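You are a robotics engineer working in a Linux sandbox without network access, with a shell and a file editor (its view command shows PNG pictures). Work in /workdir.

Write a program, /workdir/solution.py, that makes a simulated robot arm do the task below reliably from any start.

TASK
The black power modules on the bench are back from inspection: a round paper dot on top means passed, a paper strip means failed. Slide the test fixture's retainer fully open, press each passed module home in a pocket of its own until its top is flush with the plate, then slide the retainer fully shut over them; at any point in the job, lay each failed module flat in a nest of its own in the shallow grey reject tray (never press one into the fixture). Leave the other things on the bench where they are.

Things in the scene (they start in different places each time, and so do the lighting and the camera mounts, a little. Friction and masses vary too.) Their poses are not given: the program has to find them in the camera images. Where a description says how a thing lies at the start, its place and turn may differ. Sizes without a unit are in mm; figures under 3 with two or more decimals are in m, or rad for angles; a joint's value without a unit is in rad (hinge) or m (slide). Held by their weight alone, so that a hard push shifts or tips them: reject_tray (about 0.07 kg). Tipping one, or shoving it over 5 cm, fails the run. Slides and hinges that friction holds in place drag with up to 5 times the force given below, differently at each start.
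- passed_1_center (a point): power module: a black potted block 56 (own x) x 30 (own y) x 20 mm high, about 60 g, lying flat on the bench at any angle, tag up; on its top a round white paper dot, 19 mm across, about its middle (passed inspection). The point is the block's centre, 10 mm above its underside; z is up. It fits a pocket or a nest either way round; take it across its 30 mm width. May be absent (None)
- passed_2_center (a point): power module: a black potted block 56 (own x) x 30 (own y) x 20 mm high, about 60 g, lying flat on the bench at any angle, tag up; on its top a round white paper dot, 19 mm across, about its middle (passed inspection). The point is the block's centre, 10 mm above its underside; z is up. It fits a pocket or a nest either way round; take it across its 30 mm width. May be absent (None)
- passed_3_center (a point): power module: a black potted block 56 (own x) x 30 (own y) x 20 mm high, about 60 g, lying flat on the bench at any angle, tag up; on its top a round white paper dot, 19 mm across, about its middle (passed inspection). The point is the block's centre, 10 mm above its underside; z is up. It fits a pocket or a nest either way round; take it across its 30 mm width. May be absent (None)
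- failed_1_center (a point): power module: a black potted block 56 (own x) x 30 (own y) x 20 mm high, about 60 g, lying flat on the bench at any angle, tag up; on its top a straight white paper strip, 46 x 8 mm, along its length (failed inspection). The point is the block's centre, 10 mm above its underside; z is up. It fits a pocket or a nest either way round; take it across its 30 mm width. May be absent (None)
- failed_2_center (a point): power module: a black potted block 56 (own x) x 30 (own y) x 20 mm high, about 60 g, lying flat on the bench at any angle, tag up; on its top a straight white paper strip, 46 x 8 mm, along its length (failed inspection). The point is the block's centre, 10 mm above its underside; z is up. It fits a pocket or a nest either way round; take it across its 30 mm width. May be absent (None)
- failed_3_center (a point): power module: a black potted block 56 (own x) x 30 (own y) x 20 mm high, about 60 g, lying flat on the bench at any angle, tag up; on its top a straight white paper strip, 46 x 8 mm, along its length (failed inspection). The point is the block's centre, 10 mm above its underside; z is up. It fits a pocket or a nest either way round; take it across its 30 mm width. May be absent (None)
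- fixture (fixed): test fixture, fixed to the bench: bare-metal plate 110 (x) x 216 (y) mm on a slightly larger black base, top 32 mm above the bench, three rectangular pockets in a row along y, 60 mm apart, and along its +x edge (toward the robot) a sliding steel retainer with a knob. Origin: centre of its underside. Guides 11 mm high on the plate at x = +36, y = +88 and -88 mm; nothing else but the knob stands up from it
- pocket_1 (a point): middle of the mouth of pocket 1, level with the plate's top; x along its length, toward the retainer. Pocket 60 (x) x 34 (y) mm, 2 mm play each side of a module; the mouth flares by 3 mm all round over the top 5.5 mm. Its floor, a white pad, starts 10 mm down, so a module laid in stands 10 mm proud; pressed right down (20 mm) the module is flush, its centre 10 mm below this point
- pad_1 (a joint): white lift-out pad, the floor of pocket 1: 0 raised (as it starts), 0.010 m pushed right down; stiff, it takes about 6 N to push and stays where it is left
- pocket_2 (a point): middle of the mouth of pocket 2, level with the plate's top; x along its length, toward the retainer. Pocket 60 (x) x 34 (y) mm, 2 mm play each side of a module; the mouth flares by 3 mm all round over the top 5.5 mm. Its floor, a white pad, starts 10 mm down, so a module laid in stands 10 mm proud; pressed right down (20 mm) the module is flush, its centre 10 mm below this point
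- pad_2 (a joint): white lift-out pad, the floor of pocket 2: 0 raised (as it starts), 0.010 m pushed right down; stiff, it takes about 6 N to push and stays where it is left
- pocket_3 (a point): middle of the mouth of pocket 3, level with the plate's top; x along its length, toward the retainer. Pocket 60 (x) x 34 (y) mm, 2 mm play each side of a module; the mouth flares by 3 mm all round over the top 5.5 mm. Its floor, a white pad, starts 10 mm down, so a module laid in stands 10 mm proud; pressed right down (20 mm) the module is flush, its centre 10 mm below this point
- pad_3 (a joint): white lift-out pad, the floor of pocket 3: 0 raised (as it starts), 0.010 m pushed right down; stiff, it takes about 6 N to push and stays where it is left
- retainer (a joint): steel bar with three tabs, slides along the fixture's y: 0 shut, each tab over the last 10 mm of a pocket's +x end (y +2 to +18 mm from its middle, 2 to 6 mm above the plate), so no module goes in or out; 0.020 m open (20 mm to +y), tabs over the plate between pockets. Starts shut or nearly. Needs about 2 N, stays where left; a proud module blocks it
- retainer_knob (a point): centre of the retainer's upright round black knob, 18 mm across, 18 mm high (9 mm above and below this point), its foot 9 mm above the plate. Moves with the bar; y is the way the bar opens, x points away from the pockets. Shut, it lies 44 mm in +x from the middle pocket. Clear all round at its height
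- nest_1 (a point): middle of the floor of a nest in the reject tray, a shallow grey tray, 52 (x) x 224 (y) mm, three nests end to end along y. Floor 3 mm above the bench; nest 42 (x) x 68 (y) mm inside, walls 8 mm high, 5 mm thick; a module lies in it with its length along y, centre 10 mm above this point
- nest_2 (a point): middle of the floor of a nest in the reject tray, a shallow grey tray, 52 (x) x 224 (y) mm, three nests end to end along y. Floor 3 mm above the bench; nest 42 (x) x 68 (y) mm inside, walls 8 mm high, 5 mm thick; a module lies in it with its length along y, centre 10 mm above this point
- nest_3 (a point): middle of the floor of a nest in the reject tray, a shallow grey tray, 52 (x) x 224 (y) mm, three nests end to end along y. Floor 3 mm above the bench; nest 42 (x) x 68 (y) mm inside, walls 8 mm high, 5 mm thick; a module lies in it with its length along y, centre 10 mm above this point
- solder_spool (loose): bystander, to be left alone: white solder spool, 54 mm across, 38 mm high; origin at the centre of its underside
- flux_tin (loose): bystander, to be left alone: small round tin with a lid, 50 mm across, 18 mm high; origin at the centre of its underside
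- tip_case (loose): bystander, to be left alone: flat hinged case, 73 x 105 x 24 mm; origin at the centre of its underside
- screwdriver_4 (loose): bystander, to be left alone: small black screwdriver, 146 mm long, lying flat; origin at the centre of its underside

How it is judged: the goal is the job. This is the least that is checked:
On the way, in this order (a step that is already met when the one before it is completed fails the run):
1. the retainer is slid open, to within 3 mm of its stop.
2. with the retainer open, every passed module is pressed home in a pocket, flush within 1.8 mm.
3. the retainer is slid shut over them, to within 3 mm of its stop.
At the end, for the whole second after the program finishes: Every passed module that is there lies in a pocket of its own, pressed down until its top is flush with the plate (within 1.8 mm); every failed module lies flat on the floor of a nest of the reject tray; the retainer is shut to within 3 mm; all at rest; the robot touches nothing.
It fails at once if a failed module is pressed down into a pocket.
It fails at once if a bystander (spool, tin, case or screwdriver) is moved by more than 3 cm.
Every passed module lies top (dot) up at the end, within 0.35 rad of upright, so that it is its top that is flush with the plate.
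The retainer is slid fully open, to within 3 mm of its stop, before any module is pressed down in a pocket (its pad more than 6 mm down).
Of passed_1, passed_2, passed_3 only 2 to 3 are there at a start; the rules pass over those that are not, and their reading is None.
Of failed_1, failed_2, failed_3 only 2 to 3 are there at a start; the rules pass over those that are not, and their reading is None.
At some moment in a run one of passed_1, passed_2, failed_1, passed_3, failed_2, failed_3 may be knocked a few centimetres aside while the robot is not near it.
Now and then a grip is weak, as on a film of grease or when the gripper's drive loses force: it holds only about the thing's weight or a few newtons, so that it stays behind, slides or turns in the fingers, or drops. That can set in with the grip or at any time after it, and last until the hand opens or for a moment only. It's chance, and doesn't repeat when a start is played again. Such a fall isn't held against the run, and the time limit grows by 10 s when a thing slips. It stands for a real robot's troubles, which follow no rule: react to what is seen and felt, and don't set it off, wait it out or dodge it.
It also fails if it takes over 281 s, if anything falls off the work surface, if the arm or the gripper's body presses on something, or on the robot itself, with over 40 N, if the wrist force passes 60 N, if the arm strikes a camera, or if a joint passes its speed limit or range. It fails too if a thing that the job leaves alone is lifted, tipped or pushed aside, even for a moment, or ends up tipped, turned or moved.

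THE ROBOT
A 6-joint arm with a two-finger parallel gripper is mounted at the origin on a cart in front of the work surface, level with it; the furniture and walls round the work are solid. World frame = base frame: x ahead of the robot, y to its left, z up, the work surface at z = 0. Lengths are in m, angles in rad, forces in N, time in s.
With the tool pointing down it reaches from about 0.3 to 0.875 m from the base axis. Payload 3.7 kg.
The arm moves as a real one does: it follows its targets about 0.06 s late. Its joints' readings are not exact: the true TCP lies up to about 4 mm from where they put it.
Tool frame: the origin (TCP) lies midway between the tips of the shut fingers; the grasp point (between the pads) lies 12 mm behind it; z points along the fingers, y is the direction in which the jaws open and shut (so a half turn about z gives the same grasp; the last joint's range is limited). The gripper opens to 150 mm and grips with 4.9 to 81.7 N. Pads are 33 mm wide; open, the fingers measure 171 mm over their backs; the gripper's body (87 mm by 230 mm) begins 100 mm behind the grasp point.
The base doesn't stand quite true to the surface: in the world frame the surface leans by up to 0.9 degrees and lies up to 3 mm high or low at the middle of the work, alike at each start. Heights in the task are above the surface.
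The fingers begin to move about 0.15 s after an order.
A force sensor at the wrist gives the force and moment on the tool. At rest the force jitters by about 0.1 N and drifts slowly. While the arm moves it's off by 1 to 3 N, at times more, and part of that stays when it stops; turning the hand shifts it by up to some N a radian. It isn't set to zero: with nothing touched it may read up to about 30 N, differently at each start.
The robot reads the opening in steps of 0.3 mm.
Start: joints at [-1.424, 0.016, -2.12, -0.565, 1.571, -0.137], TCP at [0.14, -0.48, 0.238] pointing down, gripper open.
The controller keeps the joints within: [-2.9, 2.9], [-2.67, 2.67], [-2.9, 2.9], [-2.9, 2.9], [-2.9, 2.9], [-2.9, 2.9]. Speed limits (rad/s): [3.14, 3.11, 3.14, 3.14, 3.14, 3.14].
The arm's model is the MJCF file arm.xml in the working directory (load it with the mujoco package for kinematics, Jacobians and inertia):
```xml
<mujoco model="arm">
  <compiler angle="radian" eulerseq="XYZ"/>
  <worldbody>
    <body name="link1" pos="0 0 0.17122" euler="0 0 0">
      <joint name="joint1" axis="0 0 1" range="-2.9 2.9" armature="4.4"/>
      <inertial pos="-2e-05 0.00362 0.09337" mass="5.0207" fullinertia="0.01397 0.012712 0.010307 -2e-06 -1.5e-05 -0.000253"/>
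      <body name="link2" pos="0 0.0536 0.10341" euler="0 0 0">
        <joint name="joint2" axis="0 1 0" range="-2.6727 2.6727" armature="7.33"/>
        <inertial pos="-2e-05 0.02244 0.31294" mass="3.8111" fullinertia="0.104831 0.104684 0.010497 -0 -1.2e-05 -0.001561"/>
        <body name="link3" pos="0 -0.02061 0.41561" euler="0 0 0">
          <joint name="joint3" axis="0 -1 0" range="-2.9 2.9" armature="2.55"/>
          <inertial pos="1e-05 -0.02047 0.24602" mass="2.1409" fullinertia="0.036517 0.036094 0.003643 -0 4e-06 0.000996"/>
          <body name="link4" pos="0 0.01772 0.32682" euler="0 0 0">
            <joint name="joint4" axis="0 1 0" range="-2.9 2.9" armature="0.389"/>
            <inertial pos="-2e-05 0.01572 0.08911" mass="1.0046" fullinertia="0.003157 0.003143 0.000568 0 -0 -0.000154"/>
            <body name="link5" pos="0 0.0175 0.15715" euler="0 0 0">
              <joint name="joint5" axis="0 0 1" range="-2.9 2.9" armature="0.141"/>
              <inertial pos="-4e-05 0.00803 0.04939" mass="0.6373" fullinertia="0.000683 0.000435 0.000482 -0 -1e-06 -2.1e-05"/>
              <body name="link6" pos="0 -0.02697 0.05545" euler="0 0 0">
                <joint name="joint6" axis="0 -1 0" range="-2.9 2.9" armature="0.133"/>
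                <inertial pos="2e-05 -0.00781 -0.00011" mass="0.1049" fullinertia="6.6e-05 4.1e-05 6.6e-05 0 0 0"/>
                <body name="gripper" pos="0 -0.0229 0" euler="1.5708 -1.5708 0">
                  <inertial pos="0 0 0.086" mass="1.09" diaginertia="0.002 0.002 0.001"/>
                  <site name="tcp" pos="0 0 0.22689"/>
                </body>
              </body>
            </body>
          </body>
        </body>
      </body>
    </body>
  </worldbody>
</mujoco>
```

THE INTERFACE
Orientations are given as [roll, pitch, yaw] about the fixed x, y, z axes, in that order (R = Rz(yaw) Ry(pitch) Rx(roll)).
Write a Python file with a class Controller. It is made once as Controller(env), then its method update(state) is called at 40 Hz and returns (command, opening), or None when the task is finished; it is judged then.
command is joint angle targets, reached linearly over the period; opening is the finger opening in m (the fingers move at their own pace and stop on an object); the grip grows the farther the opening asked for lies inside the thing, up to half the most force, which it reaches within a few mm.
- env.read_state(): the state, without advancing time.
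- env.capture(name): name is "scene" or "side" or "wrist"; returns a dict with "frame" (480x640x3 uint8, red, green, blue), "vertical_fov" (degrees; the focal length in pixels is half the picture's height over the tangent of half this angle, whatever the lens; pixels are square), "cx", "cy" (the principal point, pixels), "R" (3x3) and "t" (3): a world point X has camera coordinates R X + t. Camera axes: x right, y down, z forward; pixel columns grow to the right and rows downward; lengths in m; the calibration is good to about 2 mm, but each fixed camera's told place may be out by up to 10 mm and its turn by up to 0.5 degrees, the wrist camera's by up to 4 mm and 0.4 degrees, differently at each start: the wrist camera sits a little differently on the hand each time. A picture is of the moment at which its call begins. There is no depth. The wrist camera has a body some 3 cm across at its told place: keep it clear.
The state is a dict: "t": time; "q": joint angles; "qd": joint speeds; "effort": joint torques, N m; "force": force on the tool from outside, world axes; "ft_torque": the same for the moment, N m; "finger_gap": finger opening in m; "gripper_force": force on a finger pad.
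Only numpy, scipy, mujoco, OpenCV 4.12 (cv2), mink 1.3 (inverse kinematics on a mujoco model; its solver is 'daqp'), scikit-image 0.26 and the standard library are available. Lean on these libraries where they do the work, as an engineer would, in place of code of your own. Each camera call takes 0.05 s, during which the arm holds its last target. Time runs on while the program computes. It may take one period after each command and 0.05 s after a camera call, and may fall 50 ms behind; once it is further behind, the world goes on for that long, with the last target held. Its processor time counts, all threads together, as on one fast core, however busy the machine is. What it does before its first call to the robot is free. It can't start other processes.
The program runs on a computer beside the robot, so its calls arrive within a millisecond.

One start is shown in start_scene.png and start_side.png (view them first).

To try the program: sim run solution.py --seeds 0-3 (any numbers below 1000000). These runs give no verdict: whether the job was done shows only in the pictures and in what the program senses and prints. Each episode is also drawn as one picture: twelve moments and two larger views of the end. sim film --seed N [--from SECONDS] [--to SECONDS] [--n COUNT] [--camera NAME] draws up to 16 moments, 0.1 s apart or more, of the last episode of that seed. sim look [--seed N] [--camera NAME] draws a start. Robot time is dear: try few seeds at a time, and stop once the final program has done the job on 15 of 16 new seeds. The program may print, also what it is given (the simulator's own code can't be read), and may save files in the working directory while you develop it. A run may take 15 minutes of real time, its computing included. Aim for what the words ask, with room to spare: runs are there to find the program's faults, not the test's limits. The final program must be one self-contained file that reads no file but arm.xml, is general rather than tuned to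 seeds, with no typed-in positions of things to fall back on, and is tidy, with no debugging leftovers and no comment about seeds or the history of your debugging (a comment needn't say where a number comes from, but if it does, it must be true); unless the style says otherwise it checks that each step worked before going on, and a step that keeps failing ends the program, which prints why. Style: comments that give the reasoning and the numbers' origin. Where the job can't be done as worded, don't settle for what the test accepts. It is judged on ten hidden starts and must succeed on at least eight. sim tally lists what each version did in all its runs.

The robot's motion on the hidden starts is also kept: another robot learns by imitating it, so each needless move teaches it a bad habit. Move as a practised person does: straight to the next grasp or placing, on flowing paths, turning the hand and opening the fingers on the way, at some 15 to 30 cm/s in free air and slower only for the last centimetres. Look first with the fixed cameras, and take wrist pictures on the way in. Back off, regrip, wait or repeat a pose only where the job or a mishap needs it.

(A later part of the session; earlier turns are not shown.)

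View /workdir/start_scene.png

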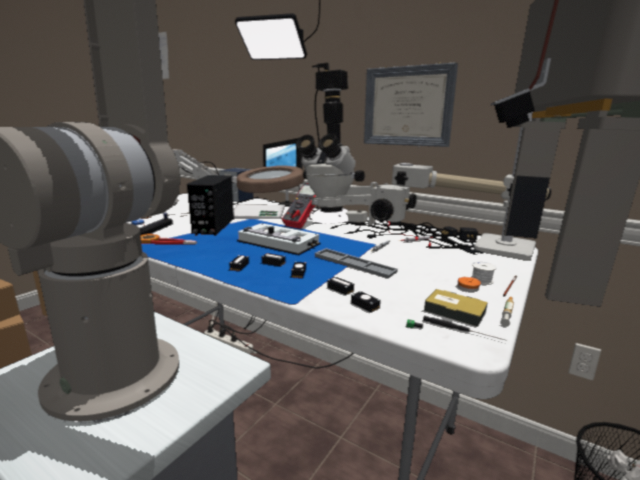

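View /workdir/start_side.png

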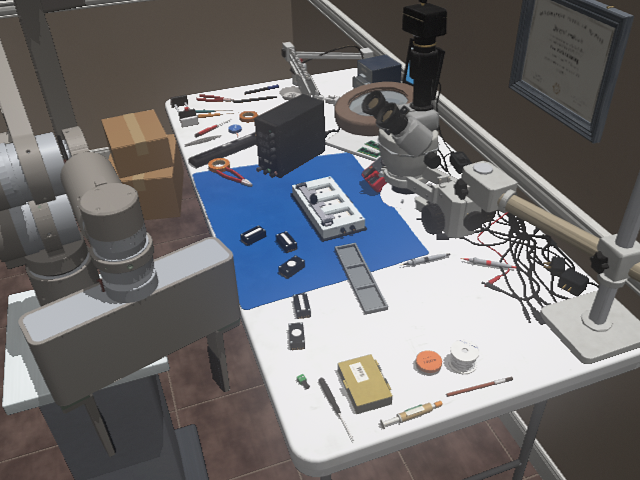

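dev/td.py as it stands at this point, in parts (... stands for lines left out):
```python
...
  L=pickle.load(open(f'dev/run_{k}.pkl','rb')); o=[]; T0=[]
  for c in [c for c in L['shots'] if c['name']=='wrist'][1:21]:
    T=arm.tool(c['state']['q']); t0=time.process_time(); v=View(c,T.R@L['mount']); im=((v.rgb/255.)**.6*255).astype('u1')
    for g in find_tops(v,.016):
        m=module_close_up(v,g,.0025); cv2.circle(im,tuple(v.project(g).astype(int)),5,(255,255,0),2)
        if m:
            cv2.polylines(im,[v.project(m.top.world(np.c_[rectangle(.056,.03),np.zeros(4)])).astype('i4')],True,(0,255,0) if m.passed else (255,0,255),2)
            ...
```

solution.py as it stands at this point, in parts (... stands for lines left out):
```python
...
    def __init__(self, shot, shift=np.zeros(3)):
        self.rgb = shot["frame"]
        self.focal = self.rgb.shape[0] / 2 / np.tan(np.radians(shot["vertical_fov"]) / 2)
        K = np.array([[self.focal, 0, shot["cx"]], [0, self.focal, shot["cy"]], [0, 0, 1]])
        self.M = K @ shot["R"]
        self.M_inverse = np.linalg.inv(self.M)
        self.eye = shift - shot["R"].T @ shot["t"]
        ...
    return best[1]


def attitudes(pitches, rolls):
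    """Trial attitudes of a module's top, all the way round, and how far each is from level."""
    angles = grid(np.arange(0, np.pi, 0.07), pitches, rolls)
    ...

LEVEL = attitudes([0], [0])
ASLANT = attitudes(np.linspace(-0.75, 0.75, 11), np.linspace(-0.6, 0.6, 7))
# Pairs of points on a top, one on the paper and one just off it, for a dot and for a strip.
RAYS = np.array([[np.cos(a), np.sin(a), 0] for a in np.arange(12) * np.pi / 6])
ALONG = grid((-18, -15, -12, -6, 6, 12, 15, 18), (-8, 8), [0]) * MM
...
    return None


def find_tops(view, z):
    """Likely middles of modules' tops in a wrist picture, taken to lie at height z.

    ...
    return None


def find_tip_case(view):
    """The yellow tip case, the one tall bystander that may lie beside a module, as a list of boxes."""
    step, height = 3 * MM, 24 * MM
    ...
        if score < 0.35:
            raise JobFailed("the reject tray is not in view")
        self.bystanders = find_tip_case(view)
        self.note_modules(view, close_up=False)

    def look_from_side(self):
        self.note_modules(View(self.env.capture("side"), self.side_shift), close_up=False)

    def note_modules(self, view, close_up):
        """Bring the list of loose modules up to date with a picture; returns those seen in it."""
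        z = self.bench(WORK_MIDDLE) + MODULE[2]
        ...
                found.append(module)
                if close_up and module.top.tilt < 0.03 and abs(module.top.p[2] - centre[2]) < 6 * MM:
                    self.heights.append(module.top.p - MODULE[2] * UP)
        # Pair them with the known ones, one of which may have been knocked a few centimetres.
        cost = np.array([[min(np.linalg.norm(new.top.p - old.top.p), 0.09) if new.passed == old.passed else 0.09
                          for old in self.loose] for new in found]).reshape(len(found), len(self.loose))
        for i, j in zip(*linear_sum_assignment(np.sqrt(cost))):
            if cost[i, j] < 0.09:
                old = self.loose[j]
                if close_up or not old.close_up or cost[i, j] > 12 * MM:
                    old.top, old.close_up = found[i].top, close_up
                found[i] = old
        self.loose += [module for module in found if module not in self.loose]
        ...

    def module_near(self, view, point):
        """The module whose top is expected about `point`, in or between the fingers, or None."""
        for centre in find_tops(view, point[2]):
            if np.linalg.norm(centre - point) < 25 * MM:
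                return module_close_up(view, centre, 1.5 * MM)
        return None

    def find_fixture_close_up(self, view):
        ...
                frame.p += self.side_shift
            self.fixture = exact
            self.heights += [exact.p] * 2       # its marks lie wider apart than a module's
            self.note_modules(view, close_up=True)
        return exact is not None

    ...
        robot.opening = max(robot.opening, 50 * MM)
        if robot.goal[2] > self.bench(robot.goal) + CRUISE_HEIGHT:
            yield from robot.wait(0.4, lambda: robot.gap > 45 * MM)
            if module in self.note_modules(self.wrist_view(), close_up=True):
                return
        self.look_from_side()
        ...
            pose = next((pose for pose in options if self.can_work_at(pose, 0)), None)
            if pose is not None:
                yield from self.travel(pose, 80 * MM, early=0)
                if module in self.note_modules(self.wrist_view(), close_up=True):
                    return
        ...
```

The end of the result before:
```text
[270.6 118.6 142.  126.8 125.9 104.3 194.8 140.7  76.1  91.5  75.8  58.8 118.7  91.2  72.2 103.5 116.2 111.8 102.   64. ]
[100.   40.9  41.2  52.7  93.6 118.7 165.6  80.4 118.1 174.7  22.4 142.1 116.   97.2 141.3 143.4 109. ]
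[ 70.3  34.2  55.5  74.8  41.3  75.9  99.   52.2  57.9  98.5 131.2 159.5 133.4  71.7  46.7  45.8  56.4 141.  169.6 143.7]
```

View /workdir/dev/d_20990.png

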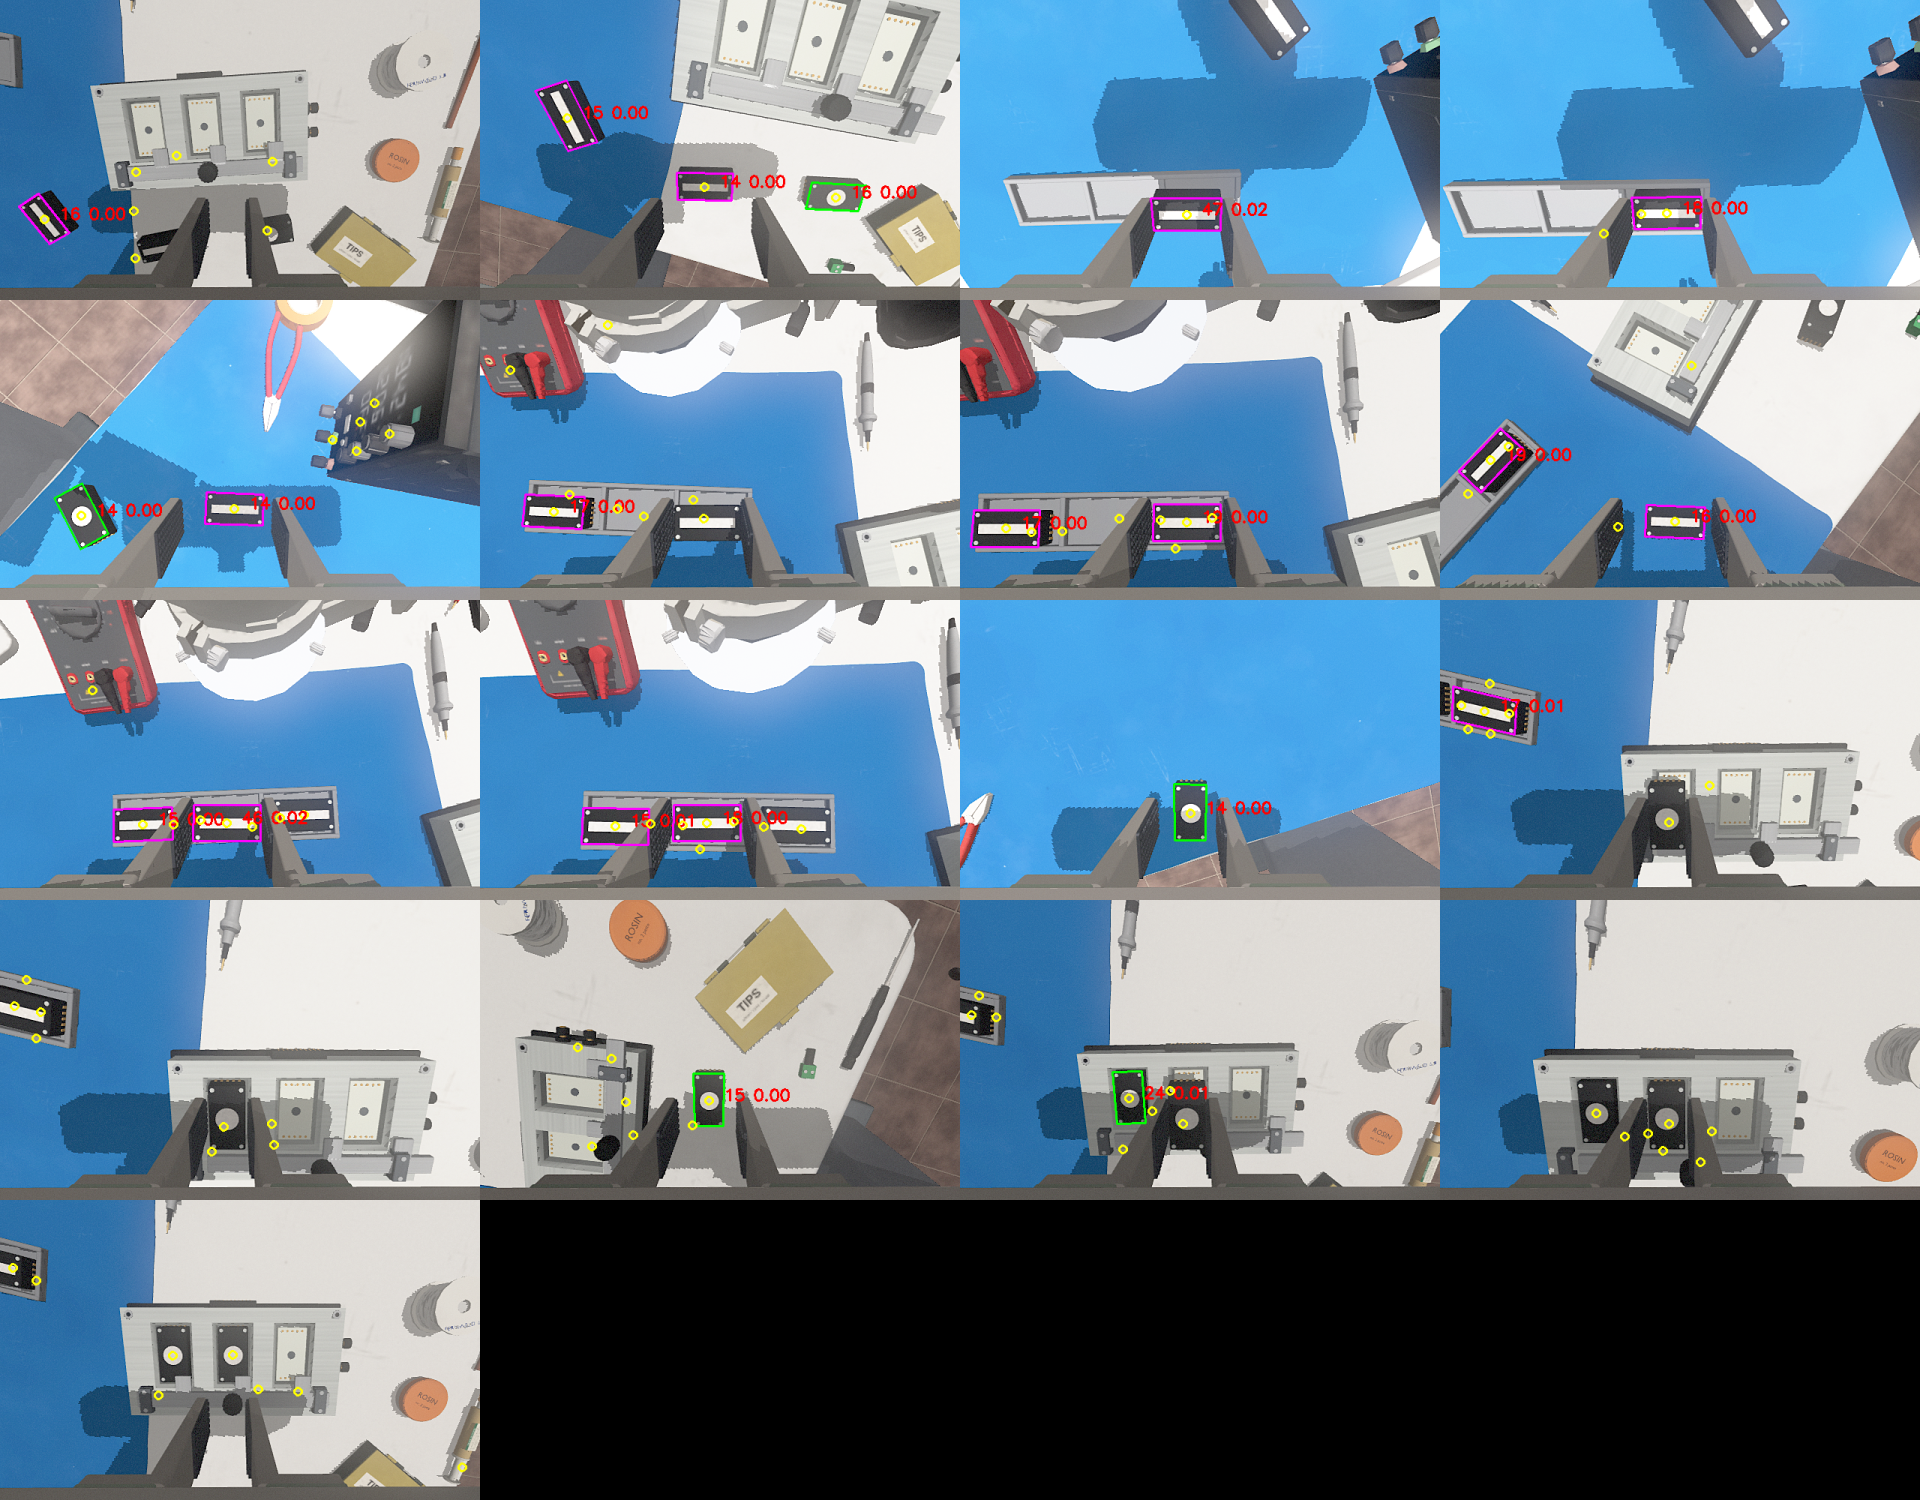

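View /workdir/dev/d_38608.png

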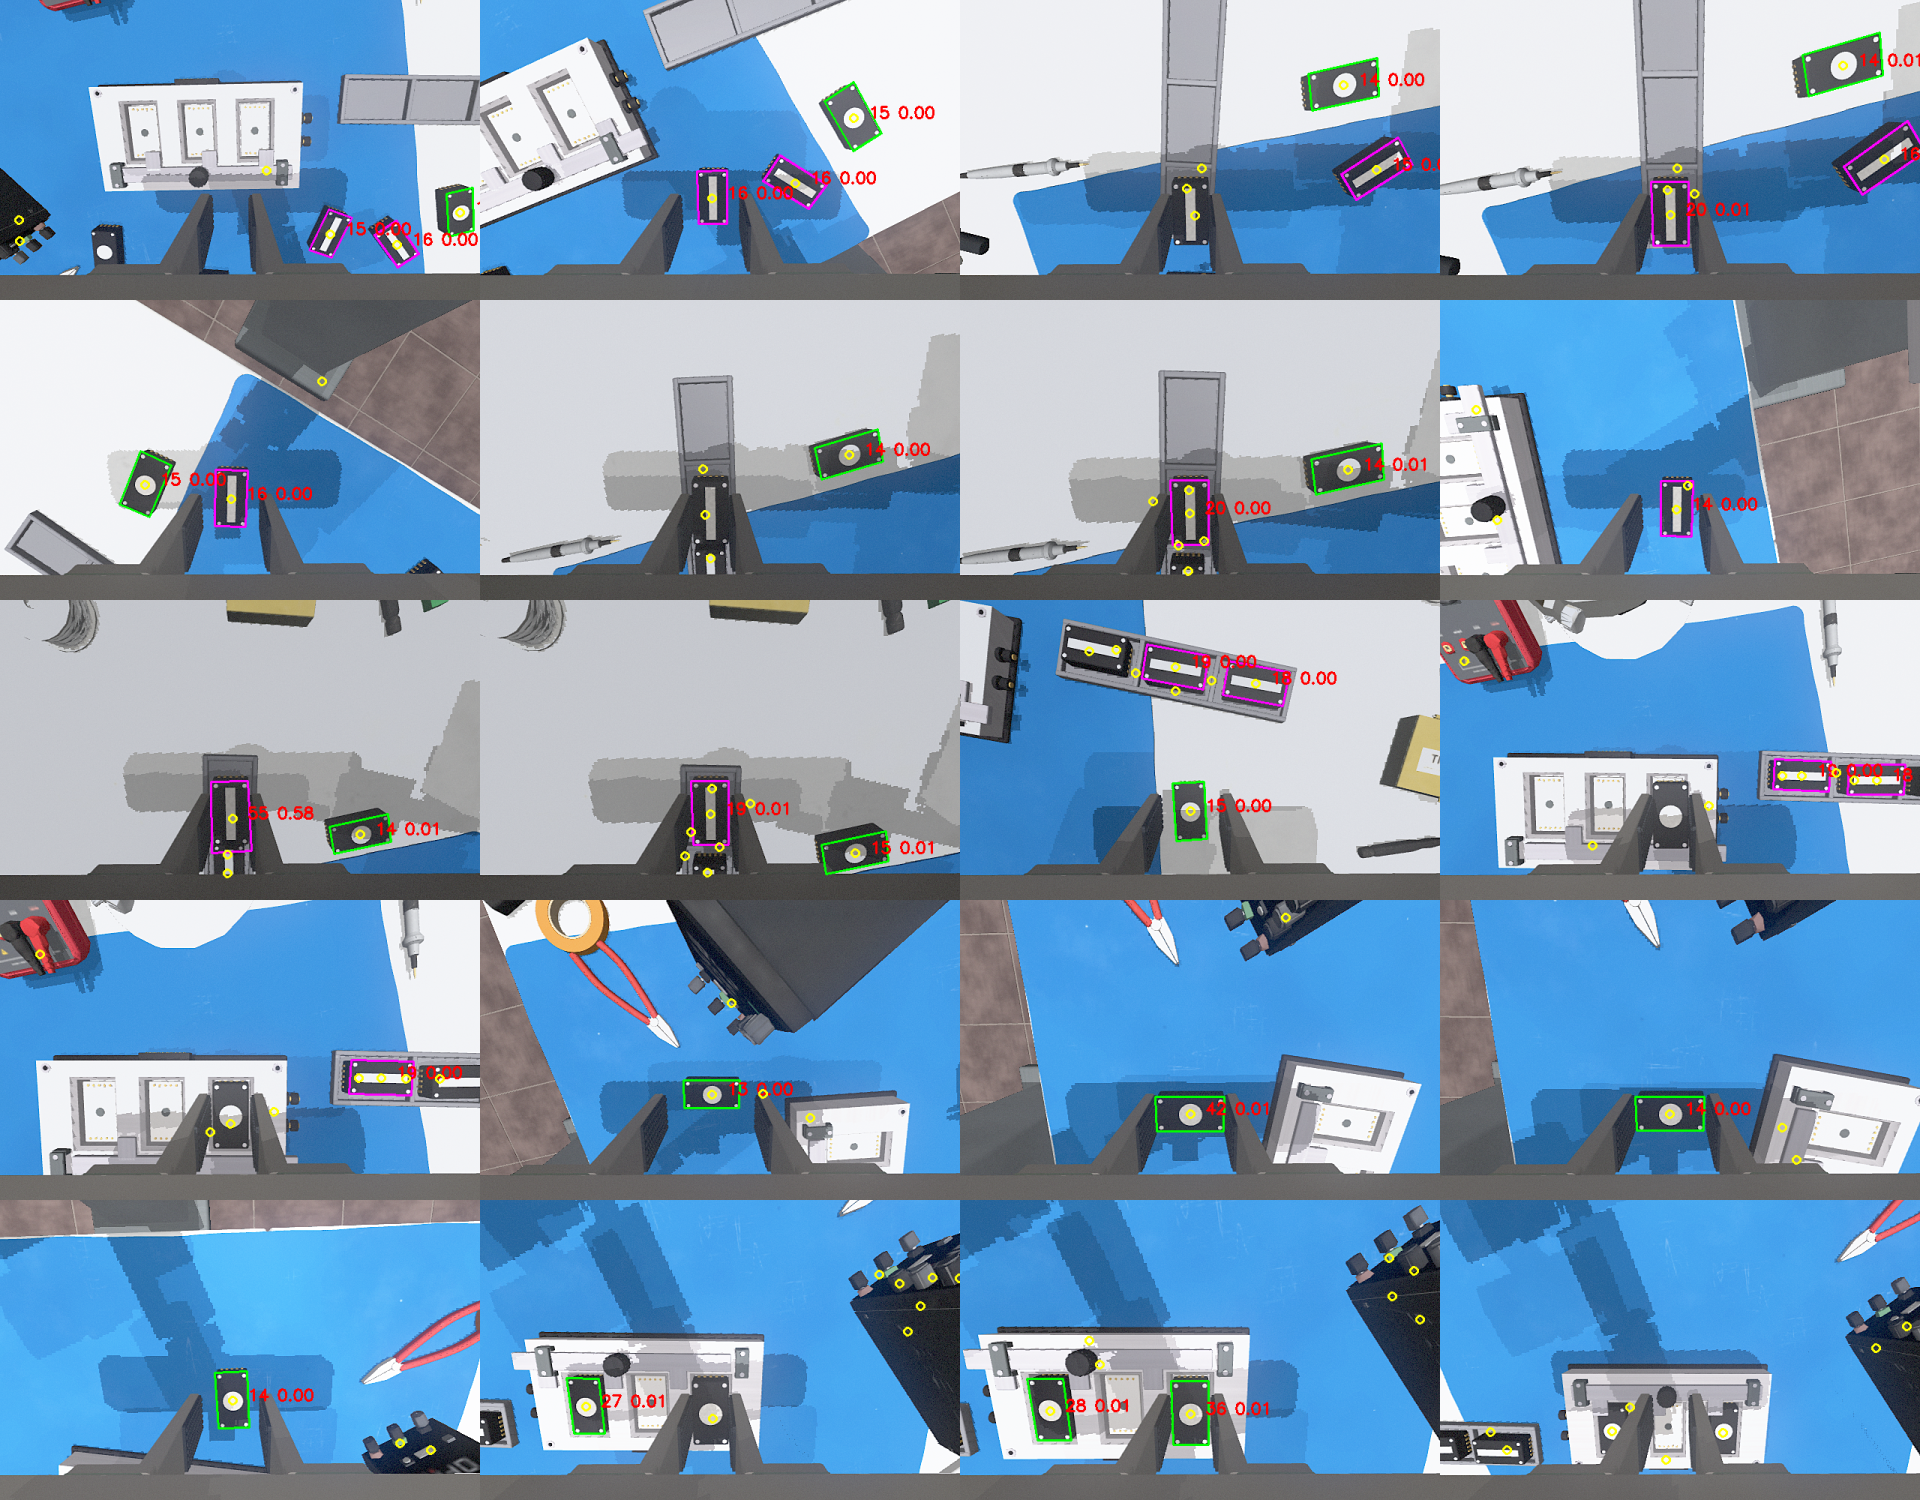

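```bash
cd /workdir; python - <<'E'
s=open('solution.py').read()
def rep(a,b):
    global s
    assert s.count(a)>=1,a
    s=s.replace(a,b)
i=s.index("def attitudes("); j=s.index("# Pairs of points on a top"); s=s[:i]+s[j:]
i=s.index("def find_tops("); j=s.index("def find_tip_case")
s=s[:i]+'''def find_screws(view, z):
    """Sets of four, or failing that three, round bright spots placed like a module's screws.

    Yields (their places on the top, their pixels), likeliest first.  The spacing is judged as at
    height z, and loosely, because a dropped module may lie higher or aslant.
    """
    scale = view.scale(view.on_plane(np.array(view.log.shape[::-1]) / 2, z))
    response = spots(view.log, 4 * MM * scale)
    tops = (response >= cv2.dilate(response, np.ones((5, 5)))) & (response > 0.25)
    v, u = np.argwhere(tops[2:-2, 2:-2]).T + 2

    def bend(du, dv):
        return 2 * response[v, u] - response[v + dv, u + du] - response[v - dv, u - du] + 1e-6

    bends = np.array([bend(2, 0), bend(0, 2), bend(2, 2) / 1.5, bend(2, -2) / 1.5])
    is_round = bends.min(0) > 0.4 * bends.max(0)
    pixels = np.c_[u + (response[v, u + 1] - response[v, u - 1]) / (2 * bend(1, 0)),
                   v + (response[v + 1, u] - response[v - 1, u]) / (2 * bend(0, 1))]
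    pixels = pixels[is_round][np.argsort(-response[v, u][is_round])[:150]]
    points = view.on_plane(pixels, z)
    distances = np.linalg.norm(points - points[:, None], axis=-1)
    corner, across = np.nonzero((distances > 14 * MM) & (distances < 31 * MM))
    pair, along = np.nonzero((distances[corner] > 32 * MM) & (distances[corner] < 64 * MM))
    if not len(pair):
        return
    corner, across = corner[pair], across[pair]
    a, b = points[along] - points[corner], points[across] - points[corner]
    length, width = distances[corner, along], distances[corner, across]
    skew = np.abs(np.sum(a * b, 1)) / (length * width)
    # The middle must be lighter than the black along the long sides.
    steps = np.array([[0.5, 0.5], [0.22, 0], [0.78, 0], [0.22, 1], [0.78, 1]])
    values = sample(view.log, view.project(points[corner, None] + steps @ np.stack([a, b], 1)))
    contrast = np.sort(values[:, :1] - values[:, 1:], 1)
    gaps = np.linalg.norm((points[corner] + a + b)[:, None] - points, axis=-1)
    whole = gaps.min(1) < 4 * MM
    misfit = skew + np.abs(length / (49 * MM) - 1) + np.abs(width / (23 * MM) - 1)
    likely = np.nonzero((contrast[:, 2] > 0.5) & (contrast[:, 0] > -0.1)
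                        & np.where(whole, skew < 0.55, misfit < 0.3))[0]
    tried = []
    for k in likely[np.argsort((misfit - whole)[likely])]:
        spot_numbers = [corner[k], across[k], along[k], gaps[k].argmin()][:3 + whole[k]]
        if not any(set(spot_numbers) <= other for other in tried):
            tried.append(set(spot_numbers))
            handed = np.sign(a[k, 0] * b[k, 1] - a[k, 1] * b[k, 0])
            yield SCREWS[:len(spot_numbers)] * [1, handed, 1], pixels[spot_numbers]


def module_close_up(view, screws, pixels, z, height_spread):
    """The module whose screws show at these pixels, or None if they are not a module's.

    The plainest pose that fits is taken: level with its top at about height z, level at another
    height, or aslant.  The last two need all four screws.
    """
    points = view.on_plane(pixels, z)
    along = points[2] - points[0]
    level = Frame.level((points[1] + points[2]) / 2, np.arctan2(along[1], along[0]))
    top, miss = fit_pose(view, screws, pixels, level, (0.02, 0.02, height_spread, 0.01, 0.01, 0.2))
    fits = miss.max() < 0.7 and abs(top.p[2] - z) < 2.5 * height_spread
    if not fits and len(screws) == 4:
        top, miss = fit_pose(view, screws, pixels, level, (0.05, 0.05, 0.05, 0.01, 0.01, 0.2))
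        if miss.max() > 0.6:
            _, turns, places, _ = cv2.solvePnPGeneric(screws, pixels, view.K, None, flags=cv2.SOLVEPNP_IPPE)
            # A small flat pattern has two poses that look much alike; the more level is likelier.
            guesses = [Frame(view.eye + place.ravel() @ view.R, view.R.T @ cv2.Rodrigues(turn)[0])
                       for turn, place in zip(turns, places) if np.isfinite(turn).all()]
            top, miss = min((fit_pose(view, screws, pixels, guess, [0.02] * 3 + [0.2] * 3) for guess in guesses),
                            key=lambda fit: fit[1].max() + 0.4 * fit[0].tilt, default=(top, miss))
        fits = miss.max() < 0.7 and top.tilt < 1.0 and -0.03 < top.p[2] - z < 0.06
    dot = read_tag(view, top) if fits else None
    return None if dot is None else Module(dot, top, True)


'''+s[j:]
rep('''        K = np.array([[self.focal, 0, shot["cx"]], [0, self.focal, shot["cy"]], [0, 0, 1]])
        self.M = K @ shot["R"]''','''        self.K = np.array([[self.focal, 0, shot["cx"]], [0, self.focal, shot["cy"]], [0, 0, 1]])
        self.R = shot["R"]
        self.M = self.K @ self.R''')
i=s.index("    def note_modules("); j=s.index("        # Pair them")
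s=s[:i]+'''    def is_put_away(self, view, pixel):
        """Whether a top seen at this pixel is that of a module already in its pocket or nest."""
        tops = [self.seat(passed, i).p - passed * PAD_DEPTH * UP
                for passed, slots in self.filled.items() for i in slots]
        return any(np.linalg.norm(view.on_plane(pixel, top[2]) - top) < 18 * MM for top in tops)

    def look_from_side(self, view=None):
        view = view or View(self.env.capture("side"), self.side_shift)
        found = [module_from_afar(view, centre, dot, direction)
                 for centre, dot, direction in find_tags(view, self.bench(WORK_MIDDLE) + MODULE[2])
                 if not self.is_put_away(view, view.project(centre))]
        return self.note([module for module in found if module])

    def look_close_up(self, view):
        found, z = [], self.bench(WORK_MIDDLE) + MODULE[2]
        for screws, pixels in itertools.islice(find_screws(view, z), 14):
            pixel = pixels[1:3].mean(0)
            place = view.on_plane(pixel, z)
            if self.is_put_away(view, pixel) or any(
                    np.linalg.norm(view.on_plane(pixel, m.top.p[2]) - m.top.p) < 20 * MM for m in found):
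                continue
            expected = self.bench(place) + MODULE[2]
            module = module_close_up(view, screws, pixels, expected, 2.5 * MM)
            if module:
                found.append(module)
                if len(screws) == 4 and module.top.tilt < 0.03 and abs(module.top.p[2] - expected) < 6 * MM:
                    self.heights.append(module.top.p - MODULE[2] * UP)
        return self.note(found)

    def note(self, found):
        """Bring the list of loose modules up to date with those just seen; returns their entries."""
'''+s[j:]
rep('''    def look_from_side(self):
        self.note_modules(View(self.env.capture("side"), self.side_shift), close_up=False)

''','')
rep("self.note_modules(view, close_up=False)","self.look_from_side(view)")
rep("self.note_modules(view, close_up=True)","self.look_close_up(view)")
rep("self.note_modules(self.wrist_view(), close_up=True)","self.look_close_up(self.wrist_view())")
rep('''                old = self.loose[j]
                if close_up or not old.close_up or cost[i, j] > 12 * MM:
                    old.top, old.close_up = found[i].top, close_up''','''                new, old = found[i], self.loose[j]
                if new.close_up or not old.close_up or cost[i, j] > 12 * MM:
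                    old.top, old.close_up = new.top, new.close_up''')
rep('''        for centre in find_tops(view, point[2]):
            if np.linalg.norm(centre - point) < 25 * MM:
                return module_close_up(view, centre, 1.5 * MM)
        return None''','''        near = (module_close_up(view, screws, pixels, point[2], 1.5 * MM)
                for screws, pixels in find_screws(view, point[2])
                if np.linalg.norm(view.on_plane(pixels[1:3].mean(0), point[2]) - point) < 22 * MM)
        return next(filter(None, itertools.islice(near, 5)), None)''')
open('solution.py','w').write(s)
s=open('dev/td.py').read()
s=s.replace("for g in find_tops(v,.016):\n        m=module_close_up(v,g,.0025);","for sc,px in find_screws(v,.016):\n        g=v.on_plane(px[1:3].mean(0),.016); m=module_close_up(v,sc,px,.016,.0025);")
open('dev/td.py','w').write(s)
E
python dev/td.py 60934 20990 38608 43018
```

View /workdir/dev/d_20990.png

View /workdir/dev/d_43018.png

```text
[636.5 569.8 638.9 454.3 492.2 268.5 209.7 239.7 184.7 166.3 207.9 223.8 256.9 298.6 219.5 182.7 289.5 223.2 227.3 346.9]
[ 54.7  80.3  41.3  47.4 112.8 291.1 383.2 122.3 211.4 249.7  43.9 427.9  29.6 155.   50.3  44.3  36.6]
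[283.6 358.1 146.6  66.1  62.   63.4 161.4 107.8 105.9  53.1 291.2 847.6 420.1  51.5  24.4  47.4  60.6  94.7 181.5 477.4]
[280.4 130.5 250.3 185.1 173.  243.6 145.3  74.7 592.4 529.3 458.9 493.3 617.5  79.2 456.5 160.4 373.2  69.5 112.7 622.8]
```

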